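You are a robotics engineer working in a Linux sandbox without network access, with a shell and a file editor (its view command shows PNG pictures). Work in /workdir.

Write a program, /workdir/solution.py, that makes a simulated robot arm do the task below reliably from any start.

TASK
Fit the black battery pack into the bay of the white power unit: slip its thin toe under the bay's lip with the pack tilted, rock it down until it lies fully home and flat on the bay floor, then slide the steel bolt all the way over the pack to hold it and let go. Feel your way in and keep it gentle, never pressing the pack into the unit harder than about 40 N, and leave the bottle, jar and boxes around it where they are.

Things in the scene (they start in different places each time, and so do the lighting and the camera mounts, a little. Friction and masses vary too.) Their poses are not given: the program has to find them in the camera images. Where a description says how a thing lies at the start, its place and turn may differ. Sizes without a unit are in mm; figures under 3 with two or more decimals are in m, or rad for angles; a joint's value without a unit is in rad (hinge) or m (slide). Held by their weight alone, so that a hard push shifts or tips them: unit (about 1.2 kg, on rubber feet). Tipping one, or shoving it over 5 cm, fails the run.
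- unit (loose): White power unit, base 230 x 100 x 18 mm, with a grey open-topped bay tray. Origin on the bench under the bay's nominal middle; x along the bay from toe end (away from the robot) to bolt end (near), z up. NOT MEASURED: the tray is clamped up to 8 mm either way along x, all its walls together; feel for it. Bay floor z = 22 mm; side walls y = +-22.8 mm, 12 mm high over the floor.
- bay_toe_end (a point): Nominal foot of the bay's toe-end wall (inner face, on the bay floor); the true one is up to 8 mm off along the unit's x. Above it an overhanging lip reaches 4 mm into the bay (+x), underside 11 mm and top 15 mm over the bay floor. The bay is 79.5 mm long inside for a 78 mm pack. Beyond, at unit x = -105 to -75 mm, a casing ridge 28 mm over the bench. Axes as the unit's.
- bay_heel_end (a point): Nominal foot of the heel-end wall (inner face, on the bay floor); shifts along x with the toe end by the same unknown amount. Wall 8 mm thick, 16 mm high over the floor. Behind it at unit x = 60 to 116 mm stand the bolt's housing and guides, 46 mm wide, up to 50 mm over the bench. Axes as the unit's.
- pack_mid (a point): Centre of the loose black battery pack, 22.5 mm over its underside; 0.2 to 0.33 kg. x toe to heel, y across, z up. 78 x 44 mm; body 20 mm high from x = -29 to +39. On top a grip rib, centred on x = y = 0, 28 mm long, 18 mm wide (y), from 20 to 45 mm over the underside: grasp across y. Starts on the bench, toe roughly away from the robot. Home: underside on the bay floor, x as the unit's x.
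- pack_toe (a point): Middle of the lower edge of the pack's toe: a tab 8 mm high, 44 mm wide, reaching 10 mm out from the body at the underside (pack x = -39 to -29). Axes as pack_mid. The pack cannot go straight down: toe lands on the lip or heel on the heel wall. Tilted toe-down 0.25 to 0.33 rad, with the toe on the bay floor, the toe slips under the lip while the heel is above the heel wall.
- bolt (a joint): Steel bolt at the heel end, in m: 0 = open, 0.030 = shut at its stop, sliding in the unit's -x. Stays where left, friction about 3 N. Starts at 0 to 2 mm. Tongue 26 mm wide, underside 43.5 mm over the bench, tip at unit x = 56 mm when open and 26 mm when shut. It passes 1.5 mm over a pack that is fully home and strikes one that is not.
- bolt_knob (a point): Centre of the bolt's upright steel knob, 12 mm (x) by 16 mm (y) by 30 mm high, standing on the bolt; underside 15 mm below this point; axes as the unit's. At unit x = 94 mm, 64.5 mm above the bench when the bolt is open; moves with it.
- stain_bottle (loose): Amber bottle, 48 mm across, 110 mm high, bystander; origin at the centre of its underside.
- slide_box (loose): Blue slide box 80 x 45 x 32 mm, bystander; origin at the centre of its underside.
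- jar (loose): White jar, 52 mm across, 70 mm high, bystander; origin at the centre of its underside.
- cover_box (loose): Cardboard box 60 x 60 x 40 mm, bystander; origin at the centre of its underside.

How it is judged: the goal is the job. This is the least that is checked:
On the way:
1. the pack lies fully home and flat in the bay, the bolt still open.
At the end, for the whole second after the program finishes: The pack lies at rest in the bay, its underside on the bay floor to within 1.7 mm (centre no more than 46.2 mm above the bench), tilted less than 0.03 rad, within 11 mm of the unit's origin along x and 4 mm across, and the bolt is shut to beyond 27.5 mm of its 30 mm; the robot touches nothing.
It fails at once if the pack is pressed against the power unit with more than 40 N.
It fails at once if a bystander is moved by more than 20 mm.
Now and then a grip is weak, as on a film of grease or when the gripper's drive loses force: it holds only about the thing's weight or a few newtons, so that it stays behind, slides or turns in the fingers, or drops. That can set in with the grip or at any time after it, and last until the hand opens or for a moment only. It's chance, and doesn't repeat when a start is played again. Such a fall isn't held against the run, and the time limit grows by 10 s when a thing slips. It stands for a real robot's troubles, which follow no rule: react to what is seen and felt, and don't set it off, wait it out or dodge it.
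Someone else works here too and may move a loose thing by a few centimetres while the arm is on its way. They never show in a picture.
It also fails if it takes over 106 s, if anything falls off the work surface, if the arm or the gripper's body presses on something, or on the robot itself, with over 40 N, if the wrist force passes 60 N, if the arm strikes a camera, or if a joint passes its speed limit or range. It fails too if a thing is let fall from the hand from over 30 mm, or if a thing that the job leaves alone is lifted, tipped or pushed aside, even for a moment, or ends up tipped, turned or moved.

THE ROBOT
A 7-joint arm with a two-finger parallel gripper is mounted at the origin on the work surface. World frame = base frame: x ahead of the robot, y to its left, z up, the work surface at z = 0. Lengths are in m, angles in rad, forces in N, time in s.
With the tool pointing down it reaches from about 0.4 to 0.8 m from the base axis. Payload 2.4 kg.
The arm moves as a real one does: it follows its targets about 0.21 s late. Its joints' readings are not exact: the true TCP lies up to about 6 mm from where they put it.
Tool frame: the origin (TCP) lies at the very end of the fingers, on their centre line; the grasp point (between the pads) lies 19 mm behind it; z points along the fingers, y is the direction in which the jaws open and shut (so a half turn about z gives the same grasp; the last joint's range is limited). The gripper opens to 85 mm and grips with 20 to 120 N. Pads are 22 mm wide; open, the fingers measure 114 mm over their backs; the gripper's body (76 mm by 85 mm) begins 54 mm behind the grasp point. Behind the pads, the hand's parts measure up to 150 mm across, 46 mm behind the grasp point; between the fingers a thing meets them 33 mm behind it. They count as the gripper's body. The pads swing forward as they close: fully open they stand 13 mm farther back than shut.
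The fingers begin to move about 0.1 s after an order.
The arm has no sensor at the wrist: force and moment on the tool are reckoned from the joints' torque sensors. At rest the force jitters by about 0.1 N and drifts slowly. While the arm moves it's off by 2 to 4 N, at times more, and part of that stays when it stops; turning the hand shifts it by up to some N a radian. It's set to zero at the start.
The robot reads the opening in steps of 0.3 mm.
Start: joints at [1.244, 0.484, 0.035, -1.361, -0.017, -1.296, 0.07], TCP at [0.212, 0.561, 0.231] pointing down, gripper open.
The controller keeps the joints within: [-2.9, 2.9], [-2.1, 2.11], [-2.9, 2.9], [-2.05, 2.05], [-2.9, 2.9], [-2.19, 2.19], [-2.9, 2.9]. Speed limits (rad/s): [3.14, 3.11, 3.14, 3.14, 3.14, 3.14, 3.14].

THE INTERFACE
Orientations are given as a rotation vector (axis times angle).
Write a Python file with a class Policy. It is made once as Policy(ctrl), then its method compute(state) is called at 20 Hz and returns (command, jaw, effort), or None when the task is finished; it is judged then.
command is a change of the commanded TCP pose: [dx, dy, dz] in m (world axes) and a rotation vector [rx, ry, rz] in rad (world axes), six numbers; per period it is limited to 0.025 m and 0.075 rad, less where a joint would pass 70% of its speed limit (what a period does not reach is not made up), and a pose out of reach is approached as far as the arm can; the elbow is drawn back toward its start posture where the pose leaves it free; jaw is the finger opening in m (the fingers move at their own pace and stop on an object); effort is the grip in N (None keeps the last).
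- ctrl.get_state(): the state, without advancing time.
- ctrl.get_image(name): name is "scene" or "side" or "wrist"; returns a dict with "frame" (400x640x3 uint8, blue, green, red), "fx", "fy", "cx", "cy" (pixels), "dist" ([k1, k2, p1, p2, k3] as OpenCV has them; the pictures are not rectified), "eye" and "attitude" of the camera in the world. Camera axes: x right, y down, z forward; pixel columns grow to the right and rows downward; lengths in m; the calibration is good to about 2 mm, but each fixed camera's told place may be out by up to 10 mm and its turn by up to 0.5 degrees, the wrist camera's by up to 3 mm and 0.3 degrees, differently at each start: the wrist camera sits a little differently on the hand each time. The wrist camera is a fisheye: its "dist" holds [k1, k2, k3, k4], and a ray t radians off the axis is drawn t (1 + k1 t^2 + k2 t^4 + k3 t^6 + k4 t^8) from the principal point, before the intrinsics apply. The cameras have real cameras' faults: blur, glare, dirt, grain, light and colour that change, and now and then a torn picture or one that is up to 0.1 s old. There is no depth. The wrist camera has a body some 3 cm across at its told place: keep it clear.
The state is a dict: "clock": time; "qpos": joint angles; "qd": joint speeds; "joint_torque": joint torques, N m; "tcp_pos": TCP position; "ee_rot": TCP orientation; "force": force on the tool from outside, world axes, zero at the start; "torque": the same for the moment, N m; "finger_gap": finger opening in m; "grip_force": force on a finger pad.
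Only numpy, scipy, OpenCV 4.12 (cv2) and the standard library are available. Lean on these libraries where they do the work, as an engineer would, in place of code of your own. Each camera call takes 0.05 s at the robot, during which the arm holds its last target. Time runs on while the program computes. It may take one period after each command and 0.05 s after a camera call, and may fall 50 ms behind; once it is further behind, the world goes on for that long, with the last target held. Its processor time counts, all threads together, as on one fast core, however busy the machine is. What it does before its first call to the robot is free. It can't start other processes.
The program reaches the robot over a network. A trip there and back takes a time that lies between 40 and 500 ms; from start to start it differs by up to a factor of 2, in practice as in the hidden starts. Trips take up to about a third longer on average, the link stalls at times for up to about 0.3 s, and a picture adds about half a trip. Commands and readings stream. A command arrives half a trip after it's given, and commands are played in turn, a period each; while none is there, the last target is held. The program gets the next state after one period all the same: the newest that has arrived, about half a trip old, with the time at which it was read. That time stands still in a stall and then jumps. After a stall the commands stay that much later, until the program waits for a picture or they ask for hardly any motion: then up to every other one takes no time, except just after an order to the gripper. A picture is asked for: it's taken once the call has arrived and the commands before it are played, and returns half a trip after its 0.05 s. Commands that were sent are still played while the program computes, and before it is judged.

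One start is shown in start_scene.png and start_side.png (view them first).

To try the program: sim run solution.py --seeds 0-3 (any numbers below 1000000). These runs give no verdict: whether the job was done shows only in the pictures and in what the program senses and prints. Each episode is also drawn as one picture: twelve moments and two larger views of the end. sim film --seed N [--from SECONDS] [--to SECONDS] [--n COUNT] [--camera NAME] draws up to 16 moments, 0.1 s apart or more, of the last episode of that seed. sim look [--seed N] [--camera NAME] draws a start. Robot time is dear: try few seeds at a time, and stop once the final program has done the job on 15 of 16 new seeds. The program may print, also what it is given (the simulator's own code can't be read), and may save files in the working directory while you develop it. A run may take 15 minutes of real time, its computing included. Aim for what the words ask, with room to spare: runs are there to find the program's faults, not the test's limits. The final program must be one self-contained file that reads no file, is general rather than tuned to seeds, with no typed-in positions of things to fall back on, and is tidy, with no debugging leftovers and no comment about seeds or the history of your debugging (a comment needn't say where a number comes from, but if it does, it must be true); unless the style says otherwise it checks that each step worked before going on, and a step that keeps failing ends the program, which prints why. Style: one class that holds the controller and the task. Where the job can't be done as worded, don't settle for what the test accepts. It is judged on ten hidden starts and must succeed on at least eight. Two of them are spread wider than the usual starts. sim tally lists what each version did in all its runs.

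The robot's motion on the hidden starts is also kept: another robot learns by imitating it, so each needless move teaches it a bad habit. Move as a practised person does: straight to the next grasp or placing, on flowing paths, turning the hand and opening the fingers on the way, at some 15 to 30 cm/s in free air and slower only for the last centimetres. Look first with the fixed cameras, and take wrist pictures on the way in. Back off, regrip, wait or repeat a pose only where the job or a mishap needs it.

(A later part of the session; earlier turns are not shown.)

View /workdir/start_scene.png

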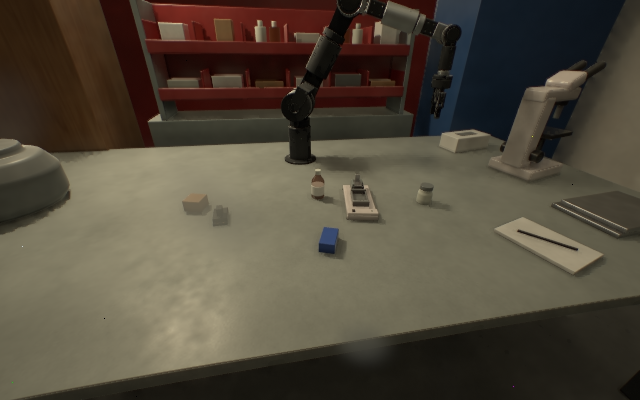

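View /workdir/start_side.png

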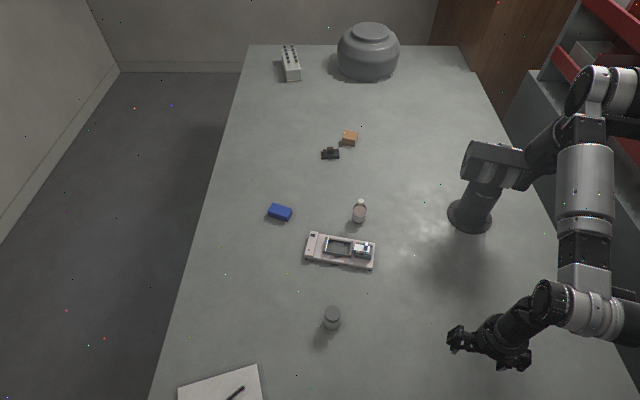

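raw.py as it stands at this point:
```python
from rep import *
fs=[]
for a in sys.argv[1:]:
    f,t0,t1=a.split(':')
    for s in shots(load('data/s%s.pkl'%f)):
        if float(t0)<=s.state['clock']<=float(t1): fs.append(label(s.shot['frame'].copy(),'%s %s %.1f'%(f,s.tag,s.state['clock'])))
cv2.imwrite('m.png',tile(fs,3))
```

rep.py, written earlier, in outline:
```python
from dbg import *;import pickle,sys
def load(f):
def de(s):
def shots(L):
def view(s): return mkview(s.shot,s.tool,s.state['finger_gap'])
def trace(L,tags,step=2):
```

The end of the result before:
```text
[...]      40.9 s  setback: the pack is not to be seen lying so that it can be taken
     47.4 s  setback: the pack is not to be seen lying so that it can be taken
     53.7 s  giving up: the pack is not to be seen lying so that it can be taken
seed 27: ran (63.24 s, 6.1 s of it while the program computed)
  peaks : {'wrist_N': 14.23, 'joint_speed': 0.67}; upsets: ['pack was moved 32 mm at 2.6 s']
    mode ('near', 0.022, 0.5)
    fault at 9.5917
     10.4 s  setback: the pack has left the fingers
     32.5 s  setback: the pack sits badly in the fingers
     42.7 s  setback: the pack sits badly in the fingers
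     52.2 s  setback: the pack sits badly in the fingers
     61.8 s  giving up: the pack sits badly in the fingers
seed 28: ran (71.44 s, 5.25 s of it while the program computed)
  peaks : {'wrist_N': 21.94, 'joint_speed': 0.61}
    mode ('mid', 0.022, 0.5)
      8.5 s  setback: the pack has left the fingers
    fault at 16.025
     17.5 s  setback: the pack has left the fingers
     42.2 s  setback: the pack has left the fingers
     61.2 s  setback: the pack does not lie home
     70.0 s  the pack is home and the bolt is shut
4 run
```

```bash
cd /workdir && for s in 26 27 28; do cp data/s$s.pkl data/f$s.pkl; done; python3 rep.py s data/s26.pkl data/s27.pkl data/s28.pkl | cut -c1-130 | grep -v -E "survey|approach|retrieve P sup 0.[0-5]" | awk '!s[$0]++' | head -150; python3 raw.py 26:16:24 27:11:33 
```

View /workdir/m.png

```text
data/s26.pkl
  6.2 grasp P sup 0.82 [ 544.9 -276.5   -1.2] rpy [  -2.6    1.5 2670.8]
  10.5 carry held 0.79 0.45 [ 0.1 -0.2 27.8  0.4 -0.1 -0.2]
  10.5 carry U sup 0.77 [599.2 261.5  -1.8] rpy [    1.7    -1.7 -2996.7] tray -4.5 bolt 0.0
  12.3 insert held 0.55 0.30 [ 0.1 -0.2 28.1  0.9 -0.  -0.4]
  12.3 insert U sup 0.83 [598.8 259.6  -2. ] rpy [   -2.2     0.6 -3016.9] tray -3.7 bolt 0.0
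  13.3 insert FAULT ('hover', 0.022, 0.5)
  14.2 insert feel True [  8.8  -0.    9.2 308.6]
  14.2 insert ## setback: the toe came down on the bay's rim
  16.0 carry held 0.61 0.31 [ 4.4 -0.1 35.4  1.6  2.7 -0.5]
  16.0 carry U sup 0.92 [599.  260.7  -1.4] rpy [   -2.8    -1.5 -3003.4] tray -4.0 bolt 0.0
  16.0 carry slipped 0.91 0.47 [  5.1  -0.3  39.1   1.2 108.    0.3]
  17.1 carry ## setback: the pack sits badly in the fingers
  21.2 set_down feel True [  8.8   0.6   1.1 309. ]
  23.1 retrieve U sup 0.82 [599.  260.4  -2.3] rpy [   -1.2    -2.9 -3014.1] tray -4.1 bolt 0.0
  24.1 retrieve U sup 0.82 [598.7 260.4  -2.6] rpy [   -1.2    -2.3 -3014. ] tray -6.4 bolt 0.0
  26.6 retrieve U sup 0.74 [599.  260.4  -2. ] rpy [    1.8    -3.1 -3016.9] tray -4.2 bolt 0.0
  27.7 retrieve U sup 0.75 [598.8 260.5  -2.2] rpy [    1.9    -3.3 -3013.9] tray -4.9 bolt 0.0
  27.7 retrieve ## setback: the pack is not to be seen lying so that it can be taken
  29.8 retrieve U sup 0.80 [598.7 260.5  -2.6] rpy [   -1.7    -2.7 -3012.2] tray -4.8 bolt 0.0
  31.0 retrieve U sup 0.81 [598.7 260.4  -2.4] rpy [   -1.4    -2.9 -3013.7] tray -4.8 bolt 0.0
  33.4 retrieve U sup 0.74 [599.  260.5  -1.9] rpy [    2.4    -3.4 -3015.6] tray -3.5 bolt 0.0
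  34.6 retrieve U sup 0.77 [599.  260.5  -2.1] rpy [    2.1    -2.7 -3013.9] tray -4.4 bolt 0.0
  34.6 retrieve ## setback: the pack is not to be seen lying so that it can be taken
  36.4 retrieve U sup 0.79 [598.7 260.5  -2.7] rpy [   -1.3    -2.  -3011.9] tray -4.4 bolt 0.0
  37.5 retrieve U sup 0.83 [598.7 260.4  -2.5] rpy [   -1.5    -3.1 -3013.8] tray -6.3 bolt 0.0
  37.5 retrieve P sup 0.63 [598.2 261.1  29.1] rpy [    5.   -234.5 -3019.1]
  39.9 retrieve U sup 0.75 [599.  260.5  -2. ] rpy [    2.3    -3.4 -3015.1] tray -3.3 bolt 0.0
  40.9 retrieve U sup 0.76 [598.9 260.5  -2.1] rpy [    2.1    -2.7 -3013.9] tray -4.9 bolt 0.0
  40.9 retrieve ## setback: the pack is not to be seen lying so that it can be taken
  42.7 retrieve U sup 0.82 [598.8 260.5  -2.6] rpy [   -1.3    -2.4 -3013.2] tray -3.9 bolt 0.0
  43.8 retrieve U sup 0.80 [598.7 260.4  -2.5] rpy [   -1.4    -3.  -3013.9] tray -4.7 bolt 0.0
  46.2 retrieve U sup 0.74 [598.9 260.5  -2. ] rpy [    2.4    -3.3 -3014.7] tray -3.8 bolt 0.0
  47.4 retrieve U sup 0.77 [598.9 260.5  -2.1] rpy [    2.2    -2.8 -3013.8] tray -4.7 bolt 0.0
  47.4 retrieve ## setback: the pack is not to be seen lying so that it can be taken
  49.2 retrieve U sup 0.82 [598.7 260.5  -2.6] rpy [   -1.6    -2.3 -3012.2] tray -5.1 bolt 0.0
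  50.3 retrieve U sup 0.81 [598.7 260.4  -2.4] rpy [   -1.4    -2.9 -3013.8] tray -4.8 bolt 0.0
  52.6 retrieve U sup 0.75 [599.  260.4  -1.9] rpy [    1.9    -2.8 -3015.1] tray -3.2 bolt 0.0
  53.7 retrieve U sup 0.75 [598.9 260.5  -2.1] rpy [    2.2    -2.7 -3013.8] tray -4.8 bolt 0.0
  53.7 retrieve ## giving up: the pack is not to be seen lying so that it can be taken
data/s27.pkl
  5.2 grasp P sup 0.78 [506.8 285.7  -3.2] rpy [  -1.7   -3.7 2594. ]
  9.5 carry held 0.91 0.52 [-0.9  2.2 28.1 -0.3  3.1 -0.3]
  9.5 carry U sup 0.78 [ 578.4 -212.3   -3.2] rpy [  -0.3   -1.1 3018.8] tray 8.5 bolt 0.0
  9.6 carry FAULT ('near', 0.022, 0.5)
  10.4 carry ## setback: the pack has left the fingers
  12.2 retrieve U sup 0.92 [ 578.1 -211.1   -4.5] rpy [  -4.6   -0.4 3042.2] tray 8.4 bolt 0.0
  12.2 retrieve P sup 0.67 [ 572.  -210.8   19.6] rpy [  -0.7   -1.4 3042.3]
  12.2 retrieve P sup 0.67 [564.5 -62.1   5.2] rpy [ -479.     -3.4 -1437.6] tray 0.0 bolt 0.0
  12.2 retrieve P sup 0.73 [564.3 -61.8   4.8] rpy [ 479.    4. 1706.] tray 0.0 bolt 0.0
  12.2 retrieve P sup 0.72 [564.3 -62.    5.1] rpy [ 479.     4.3 1705.8] tray 0.0 bolt 0.0
  12.2 retrieve P sup 0.68 [564.4 -61.7   4.6] rpy [ -479.     -2.7 -1436.6] tray 0.0 bolt 0.0
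  15.0 grasp P sup 0.72 [560.2 -62.7   4. ] rpy [ 480.    -2.4 1718.7] tray 0.0 bolt 0.0
  21.5 turn_upright feel True [ 107.6 -488.1    8.2    6.4]
  25.4 retrieve P sup 0.94 [492.3 274.2  -4. ] rpy [   1.5   -0.9 2724.1]
  27.2 grasp P sup 0.87 [491.4 275.   -3.6] rpy [   1.    -3.6 2727.8]
  31.4 carry held 0.59 0.38 [ 5.8  2.2 24.9 -0.6 10.6  1.1]
  31.4 carry U sup 0.79 [ 577.7 -212.6   -3.8] rpy [   2.     1.1 3022.6] tray 8.2 bolt 0.0
  31.4 carry slipped 0.87 0.56 [  4.5   2.3  36.9  -0.  105.2  -0. ]
  32.5 carry ## setback: the pack sits badly in the fingers
  33.6 set_down feel True [ 14.3  -3.5  45.2 407.1]
  35.7 retrieve U sup 0.45 [ 541.6 -207.5   -4.8] rpy [  -2.9   -1.2 3042.8] tray 7.4 bolt 0.0
  35.7 retrieve P sup 0.66 [ 560.6 -209.7   32. ] rpy [  -5.7 -234.4 3045.6]
  38.0 grasp U sup 0.50 [ 541.3 -207.4   -5.1] rpy [  -2.9   -3.9 3041.9] tray -0.1 bolt 0.0
  38.0 grasp P sup 0.76 [ 560.2 -209.6   30.3] rpy [  -5.8 -199.5 3042.6]
  41.2 carry held 0.42 0.24 [-5.4  2.9 26.3 -0.7  1.4  1. ]
  41.2 carry U sup 0.85 [ 577.3 -209.5   -3.5] rpy [   0.    -0.2 3050.5] tray 9.0 bolt 0.0
  41.6 carry held 0.43 0.25 [-5.4  2.9 26.5 -0.7  1.2  1. ]
  41.6 carry U sup 0.89 [ 576.9 -210.3   -4. ] rpy [   0.7    0.6 3041.8] tray 8.1 bolt 0.0
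  41.6 carry slipped 0.94 0.53 [ 4.4  3.  40.6 -1.2 67.5  1.8]
  42.7 carry ## setback: the pack sits badly in the fingers
  43.8 set_down feel True [ 15.1  -3.6  45.2 407.8]
  45.6 retrieve U sup 0.91 [ 576.5 -210.3   -4.5] rpy [  -2.1    0.7 3042.6] tray 7.7 bolt 0.0
  45.6 retrieve P sup 0.67 [ 562.9 -208.8   26.7] rpy [  -8.  -208.4 3055.6]
  47.7 grasp U sup 0.86 [ 575.8 -210.2   -4.7] rpy [  -2.2   -0.9 3041.1] tray 8.3 bolt 0.0
  47.7 grasp P sup 0.71 [ 561.1 -208.5   27.2] rpy [  -8.6 -223.3 3051.6]
  50.9 carry held 0.30 0.17 [-2.7  3.1 24.6 -0.2  0.4  0.5]
  50.9 carry U sup 0.89 [ 576.7 -209.3   -4. ] rpy [  -0.2    1.1 3053. ] tray 8.1 bolt 0.0
  51.2 carry held 0.34 0.19 [-2.6  3.  24.4 -0.6  0.5  1. ]
  51.2 carry U sup 0.91 [ 576.5 -210.1   -4.4] rpy [   0.4    1.  3041.8] tray 7.9 bolt 0.0
  51.2 carry slipped 0.94 0.55 [  6.5   3.1  37.2  -1.7 100.5   3.1]
  52.2 carry ## setback: the pack sits badly in the fingers
  53.3 set_down feel True [ 14.8  -3.5  45.  407.7]
  55.2 retrieve U sup 0.90 [ 576.9 -210.2   -3.9] rpy [  -1.9    0.3 3043.3] tray 7.9 bolt 0.0
  55.2 retrieve P sup 0.60 [ 562.6 -209.    28.5] rpy [  -6.4 -209.8 3054.8]
  57.1 grasp U sup 0.86 [ 575.9 -210.    -4.7] rpy [  -1.6   -1.2 3042.2] tray 8.2 bolt 0.0
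  57.1 grasp P sup 0.77 [ 560.8 -208.7   28. ] rpy [  -6.1 -214.5 3053. ]
  60.4 carry held 0.35 0.18 [-4.6  3.2 23.5  0.   2.   0.2]
  60.4 carry U sup 0.90 [ 576.5 -209.3   -4.2] rpy [  -0.2    1.1 3051.4] tray 8.0 bolt 0.0
  60.8 carry held 0.36 0.22 [-4.8  3.  24.  -0.8  1.9  1. ]
  60.8 carry U sup 0.93 [ 576.4 -209.9   -4.4] rpy [   1.5    1.2 3042.6] tray 7.8 bolt 0.0
  60.8 carry slipped 0.93 0.55 [ 5.8  3.1 37.9 -2.1 86.5  2.7]
  61.8 carry ## giving up: the pack sits badly in the fingers
data/s28.pkl
  6.4 grasp P sup 0.67 [ 390.6 -225.4   -4.8] rpy [   -0.9    -0.  -3048.6]
  8.5 carry ## setback: the pack has left the fingers
  12.2 grasp P sup 0.67 [ 389.9 -223.6   -4.2] rpy [   -1.5    -0.1 -3055.9]
  16.0 carry FAULT ('mid', 0.022, 0.5)
  16.6 carry held 0.21 0.10 [-1.  -3.7 25.5  0.1  0.2  0.2]
  16.6 carry U sup 0.58 [576.6 314.   -5.7] rpy [   1.2    0.8 2888.5] tray 5.4 bolt -0.0
  16.9 carry held 0.13 0.08 [-2.2 -2.9 24.5 -0.1  0.5 -0.1]
  16.9 carry U sup 0.70 [576.8 313.6  -5.9] rpy [   2.8    0.5 2866.4] tray 5.9 bolt -0.0
  16.9 carry slipped 0.21 0.12 [ -18.9   -2.9   20.4    0.  -248.3   -0. ]
  17.5 carry ## setback: the pack has left the fingers
  19.1 retrieve U sup 0.65 [576.9 313.3  -4.4] rpy [   5.8   -2.2 2865.9] tray 5.7 bolt -0.0
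  19.1 retrieve P sup 0.66 [511.2 178.8   2.6] rpy [-479.1   -9.2 2845.3] tray 0.0 bolt 0.0
  19.1 retrieve P sup 0.70 [512.  178.3   2.2] rpy [-475.2   62.7 2858.6] tray 0.0 bolt 0.0
  22.8 grasp P sup 0.75 [513.5 180.3   4.2] rpy [-478.    48.6 2831.1] tray 0.0 bolt 0.0
  33.7 turn_upright feel True [ 22.6 577.5 -24.2   0.6]
  38.2 retrieve P sup 0.68 [ 393.4 -224.1   -7.5] rpy [   -1.2     0.1 -3128.6]
  40.1 grasp P sup 0.64 [ 393.9 -224.1   -5.3] rpy [   -1.5    -0.1 -3122.6]
  42.2 carry ## setback: the pack has left the fingers
  43.9 retrieve P sup 0.68 [ 393.3 -222.7   -5.6] rpy [   -1.5     0.1 -3136.1]
  45.8 grasp P sup 0.67 [ 393.3 -222.4   -4.8] rpy [   -1.9     0.1 -3128. ]
  50.4 carry held 0.85 0.38 [-0.6 -0.8 28.  -0.3 -2.4  0.3]
  50.4 carry U sup 0.60 [577.4 313.9  -4.9] rpy [   2.6    2.  2885.6] tray 5.9 bolt -0.0
  52.0 insert held 0.59 0.22 [-0.3 -0.9 28.3 -0.3 -2.9  0.1]
  52.0 insert U sup 0.87 [575.6 313.   -5.2] rpy [   0.4    2.  2863.7] tray 6.0 bolt -0.0
  55.6 insert feel True [  8.6   0.1   1.4 291.4]
  57.5 insert feel True [  1.5   0.    3.6 292.3]
  58.5 insert feel False [ -0.8   0.1   3.4 187.3]
  59.8 insert feel False [-2.1 -0.2  2.3 -1.1]
  60.9 release U sup 0.60 [578.2 312.9  -4.8] rpy [   1.6    1.4 2865.4] tray 6.4 bolt -0.0
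  61.2 release U sup 0.58 [577.4 313.2  -5.1] rpy [   2.5   -0.2 2864.4] tray 5.6 bolt -0.0
  61.2 release ## setback: the pack does not lie home
  62.5 retrieve U sup 0.83 [577.9 313.   -4.9] rpy [   0.9   -1.4 2865.2] tray 5.6 bolt -0.0
  64.6 release U sup 0.58 [577.2 313.3  -5.1] rpy [   2.2   -4.  2862.7] tray 5.4 bolt -0.0
  68.5 shut_bolt feel True 
  70.0 shut_bolt U sup 0.73 [578.3 312.9  -4.7] rpy [   3.2   -1.4 2864.6] tray 5.9 bolt 27.8
  70.0 shut_bolt ## the pack is home and the bolt is shut
```

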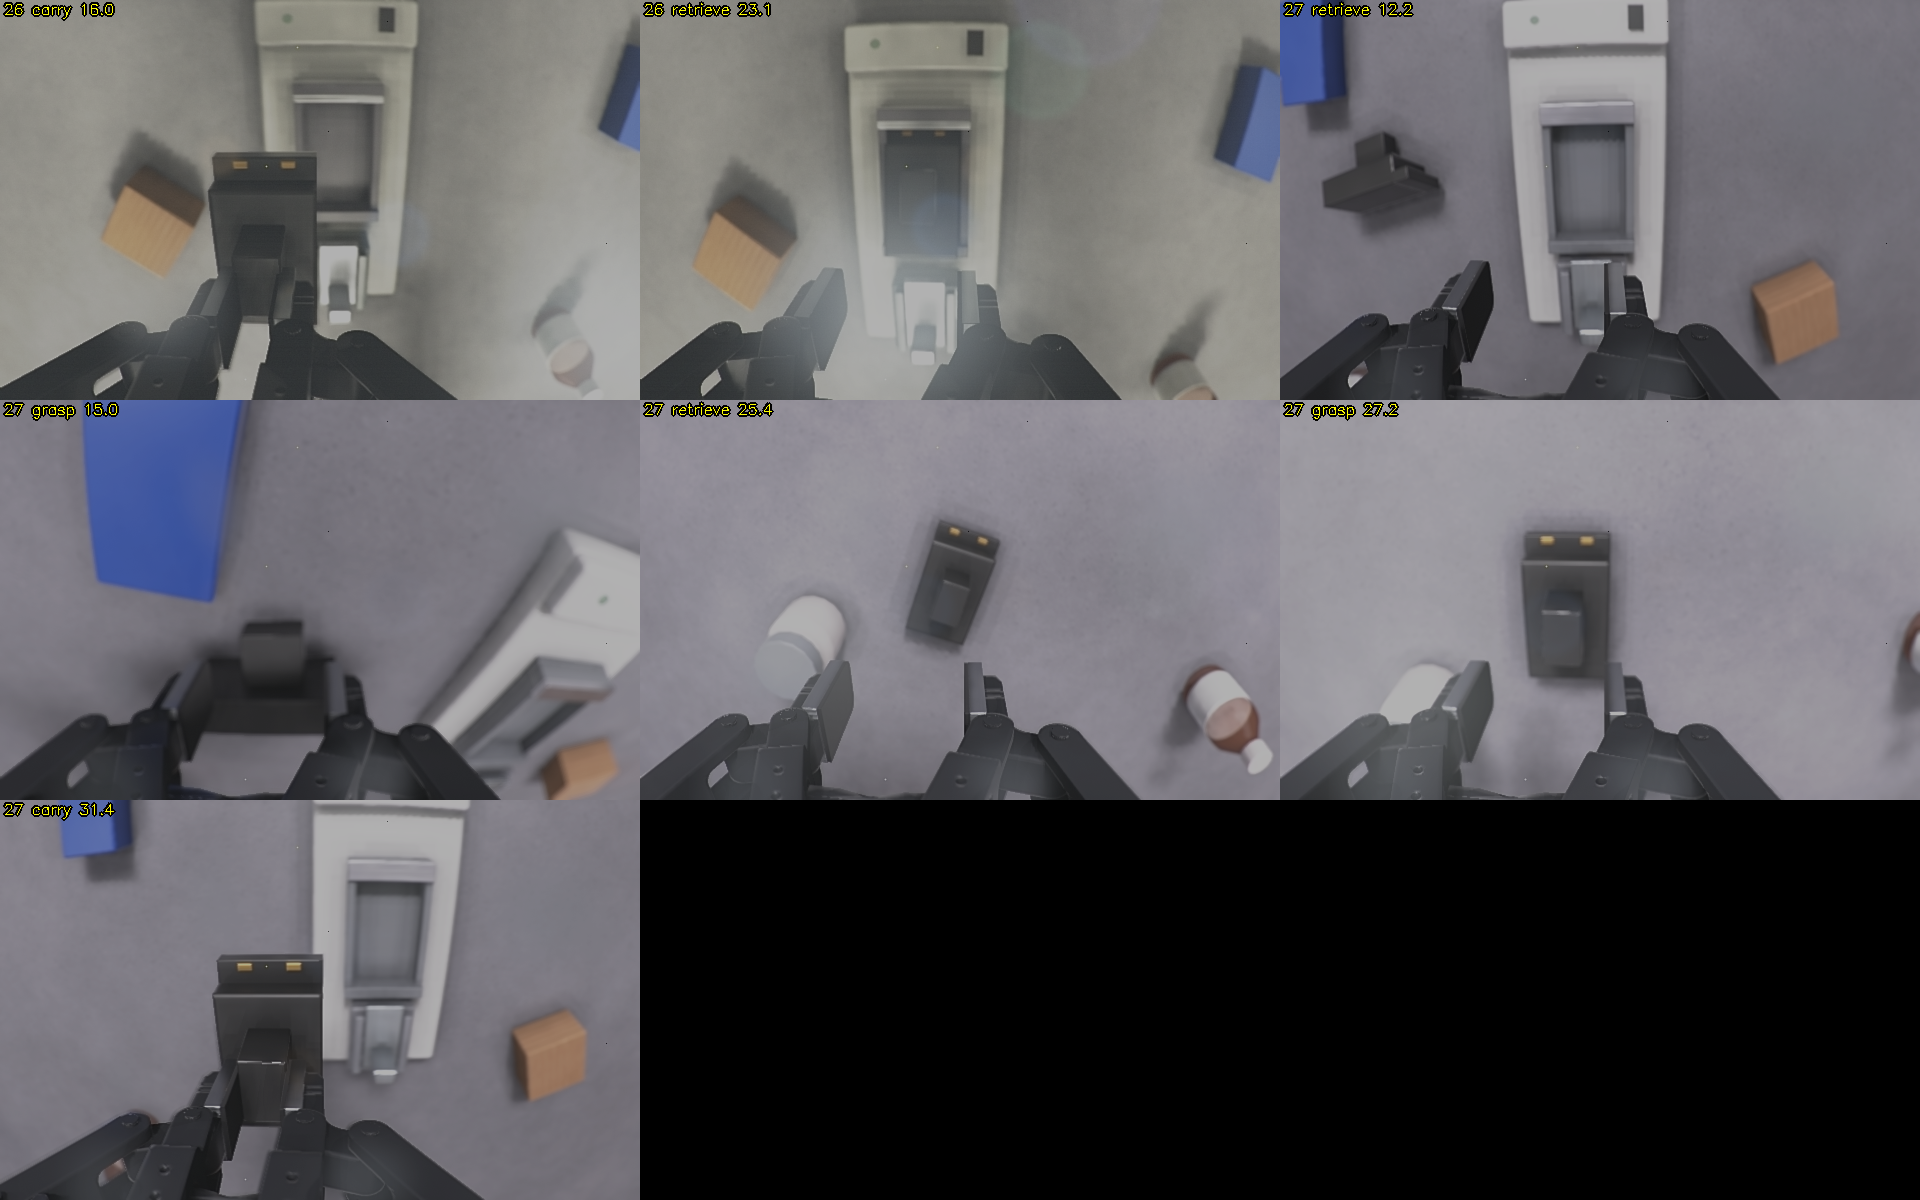

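```bash
cd /workdir && python3 - <<'E'
from rep import *
exec(open('part_b.py').read())
for sd,rs in ((27,((5.6,7.2),(27.5,31),(38.5,41))),(28,((7,8.6),(13,14.2),(40.8,42.3)))):
    L=load(f'data/s{sd}.pkl');print(sd);last=None
    for r in L:
        if r[0]=='tick':
            st=r[2];k=(r[1],round(st['finger_gap']*1000,1),round(st['grip_force']/10))
            if k!=last and any(a<st['clock']<b for a,b in rs):print(' %.2f'%st['clock'],r[1],k[1],'%.0f'%st['grip_force'],st['tcp_pos']*1000,r[3][:3,3]*1000,st['force'])
            last=k
for s in shots(load('data/s26.pkl')):
    if s.cam=='wrist' and 'U' in s.objs and s.state['clock']<32:
        v=view(s);u=s.objs['U'];F=fit_pack_in_bay(v,u);print(s.tag,'%.1f shade %.2f'%(s.state['clock'],shade(v,u,seated(u))),np.array([p.support for p in F])*100,'%.2f'%shade(v,u,F[1].pose))
for s in shots(load('data/s28.pkl')):
    if s.cam=='wrist' and 'U' in s.objs and s.state['clock']>58:
        v=view(s);u=s.objs['U'];F=fit_pack_in_bay(v,u);print(s.tag,'%.1f shade %.2f'%(s.state['clock'],shade(v,u,seated(u))),np.array([p.support for p in F])*100)
E
python3 raw.py 28:6:13 28:60:66 27:37:42
```

View /workdir/m.png

```text
27
 6.47 grasp 34.4 0 [507.  285.6  23.9] [506.9 285.7  22.8] [-6.2 -1.1  0. ]
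 6.51 grasp 28.3 0 [507.  285.6  23.6] [506.9 285.7  22.8] [-6.7 -1.1  0.5]
 6.55 grasp 22.0 0 [507.1 285.7  23.4] [506.9 285.7  22.8] [-5.1  0.4  0.9]
 6.60 carry 15.9 100 [507.3 285.9  23.5] [506.9 285.7  24.3] [-9.2 -1.2 10.4]
 28.38 grasp 43.5 0 [491.7 280.   33.9] [492.4 277.   22.4] [-5.6 -1.1 -0.3]
 28.39 grasp 42.5 0 [491.8 280.   33.8] [492.4 277.   22.4] [-5.8 -1.2 -0.3]
 28.54 grasp 20.7 1 [491.4 279.8  32.2] [492.4 277.   22.4] [-8.2 -7.2  4.2]
 28.58 carry 15.4 85 [491.6 279.9  32.5] [492.4 277.   24. ] [-7.4 -3.1  8.7]
 28.62 carry 15.2 99 [491.8 280.   32.7] [492.4 277.   27.1] [-5.6 -1.5 -1.8]
 28.85 carry 16.7 42 [491.7 280.1  32.6] [492.4 277.   55.1] [-5.4 -1.3 -2. ]
 28.90 carry 17.0 36 [491.5 280.1  32.4] [492.4 277.   66. ] [-5.3 -1.6 -0.4]
 28.95 carry 17.0 34 [491.4 280.1  32.5] [492.4 277.   78.4] [-6.  -1.5 -2.2]
 39.39 grasp 35.7 0 [ 565.2 -204.9   67. ] [ 565.6 -208.    55.8] [-5.9 -1.8  0.9]
 39.44 grasp 28.3 0 [ 565.2 -204.9   66.8] [ 565.6 -208.    55.8] [-5.9 -1.9  0.7]
 39.49 grasp 20.7 1 [ 565.2 -205.1   66.7] [ 565.6 -208.    55.8] [-5.9 -6.1  3.2]
 39.53 back_out 15.4 77 [ 565.  -206.1   67.1] [ 565.6 -208.    56.3] [-3.8 -5.2  7.9]
 39.59 back_out 14.7 98 [ 565.1 -206.1   67.3] [ 565.6 -208.    57.3] [-5.3 -3.3  1.6]
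 40.06 carry 14.7 98 [ 564.7 -205.5   69.5] [ 565.6 -208.    72.4] [-1.3 -5.3 -4.4]
28
 7.68 grasp 39.2 0 [ 390.6 -225.4   22.8] [ 390.6 -225.4   21.2] [-2.4 -0.9  0.9]
 7.74 grasp 30.6 0 [ 390.7 -225.4   22.5] [ 390.6 -225.4   21.2] [-2.5 -0.8  1. ]
 7.79 grasp 23.3 0 [ 390.8 -225.4   22.4] [ 390.6 -225.4   21.2] [-2.2 -0.4  0.7]
 7.84 carry 16.4 74 [ 390.9 -225.6   22.6] [ 390.6 -225.4   22.8] [-4.6  1.4 21.3]
 7.89 carry 15.9 98 [ 391.  -225.6   22.6] [ 390.6 -225.4   25.9] [-3.8  1.1 23.4]
 8.13 carry 17.5 22 [ 390.9 -225.5   22.4] [ 390.6 -225.4   64.8] [-2.4  0.4 -1. ]
 8.20 carry 17.7 15 [ 390.6 -225.    22.8] [ 390.6 -225.4   77.2] [-2.1  0.  -1.2]
 8.25 carry 17.7 14 [ 389.7 -224.1   24.3] [ 390.6 -225.4   91.2] [-1.8  0.2 -1.2]
 8.43 carry 17.5 7 [ 389.5 -224.6   43.5] [ 394.4 -213.9  135.1] [-0.5 -0.5 -0.6]
 8.47 carry 10.4 0 [ 390.  -224.9   52.4] [ 396.6 -207.3  142.2] [-1.8 -0.7 -0.3]
 8.54 retrieve 0.8 0 [ 390.4 -224.9   66.1] [ 396.6 -207.3  142.2] [-0.7 -0.3 -0.6]
 8.58 retrieve 0.0 0 [ 390.7 -224.8   75.6] [ 396.6 -207.3  142.2] [-0.7 -0.  -0.3]
 13.32 grasp 40.5 0 [ 389.7 -223.5   23.9] [ 389.9 -223.6   21.8] [-1.1 -0.4  0.4]
 13.38 grasp 33.1 0 [ 389.8 -223.6   23.4] [ 389.9 -223.6   21.8] [-1.2 -0.2  1.2]
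 13.43 grasp 25.8 0 [ 389.9 -223.6   23.1] [ 389.9 -223.6   21.8] [-1.5 -0.6  1.4]
 13.47 grasp 18.2 0 [ 390.1 -223.8   23. ] [ 389.9 -223.6   21.8] [-1.2 -1.4  2.3]
 13.51 carry 15.9 100 [ 390.2 -223.8   23.3] [ 389.9 -223.6   23.3] [-2.4  2.2 34. ]
 41.38 grasp 40.5 0 [ 393.6 -224.2   22.7] [ 393.9 -224.2   20.7] [-1.3  0.3 -0. ]
 41.42 grasp 34.4 0 [ 393.7 -224.1   22.5] [ 393.9 -224.2   20.7] [-1.4 -0.2 -0.2]
 41.48 grasp 25.8 0 [ 393.8 -224.    22.2] [ 393.9 -224.2   20.7] [-1.2 -0.9  0.2]
 41.53 grasp 18.2 0 [ 393.7 -224.2   22. ] [ 393.9 -224.2   20.7] [-1.7 -0.1  1.1]
 41.58 carry 15.9 98 [ 393.8 -224.3   22.3] [ 393.9 -224.2   22.3] [ 0.3  3.  18.2]
 41.82 carry 17.5 26 [ 393.8 -224.3   21.9] [ 393.9 -224.2   53.4] [-0.7 -0.9  3.2]
 41.87 carry 17.7 21 [ 393.8 -224.3   21.8] [ 393.9 -224.2   64.3] [-0.8 -1.7  0.4]
 42.13 carry 17.5 12 [ 391.9 -223.2   37.4] [ 395.9 -217.8  126. ] [-1.5 -0.2 -2.6]
 42.18 carry 16.2 0 [ 392.3 -223.6   45.1] [ 397.6 -212.7  134.6] [-1.9 -0.3 -0.6]
 42.23 retrieve 8.1 0 [ 392.9 -223.9   54.3] [ 397.6 -212.7  134.6] [-2.6 -0.9 -0.2]
 42.27 retrieve 1.5 0 [ 393.2 -224.    62.8] [ 397.6 -212.7  134.6] [-1.  -0.5 -0.1]
survey 0.6 shade 1.00 [0. 0. 0. 0. 0. 0.] 1.00
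carry 10.5 shade 0.68 [34.3 24.2 19.9 19.9 15.4 20.9] 0.68
insert 12.3 shade 0.35 [36.  36.3 19.9 21.4 36.6 32.6] 0.36
carry 16.0 shade 0.70 [43.7 46.9 36.1 29.9 35.3 38.6] 0.70
retrieve 23.1 shade 0.58 [27.3 49.7 15.7 17.5 39.4 36.3] 0.59
retrieve 24.1 shade 0.57 [26.8 42.3 54.  17.4 37.2 38.9] 0.56
retrieve 26.6 shade 0.58 [14.7 46.9 17.3 19.6  7.9 18.8] 0.59
retrieve 27.7 shade 0.57 [25.2 44.1 24.  20.6 21.1 17.8] 0.60
retrieve 29.8 shade 0.58 [11.1 49.4 15.  16.8 28.1 27.1] 0.60
retrieve 31.0 shade 0.58 [12.7 48.3  8.9 12.2 25.4 26.1] 0.59
release 60.9 shade 0.42 [37.7 24.3 22.8 21.6 19.8 19.6]
release 61.2 shade 0.43 [32.7 32.1 25.  23.9 21.1 22.6]
retrieve 62.5 shade 0.53 [56.6 47.6 31.2 24.1 30.1 33.7]
release 64.6 shade 0.43 [39.7 35.6 22.9 17.3 10.9 24.7]
shut_bolt 70.0 shade 0.48 [50.  48.1 27.3 23.2 33.  33.1]
```

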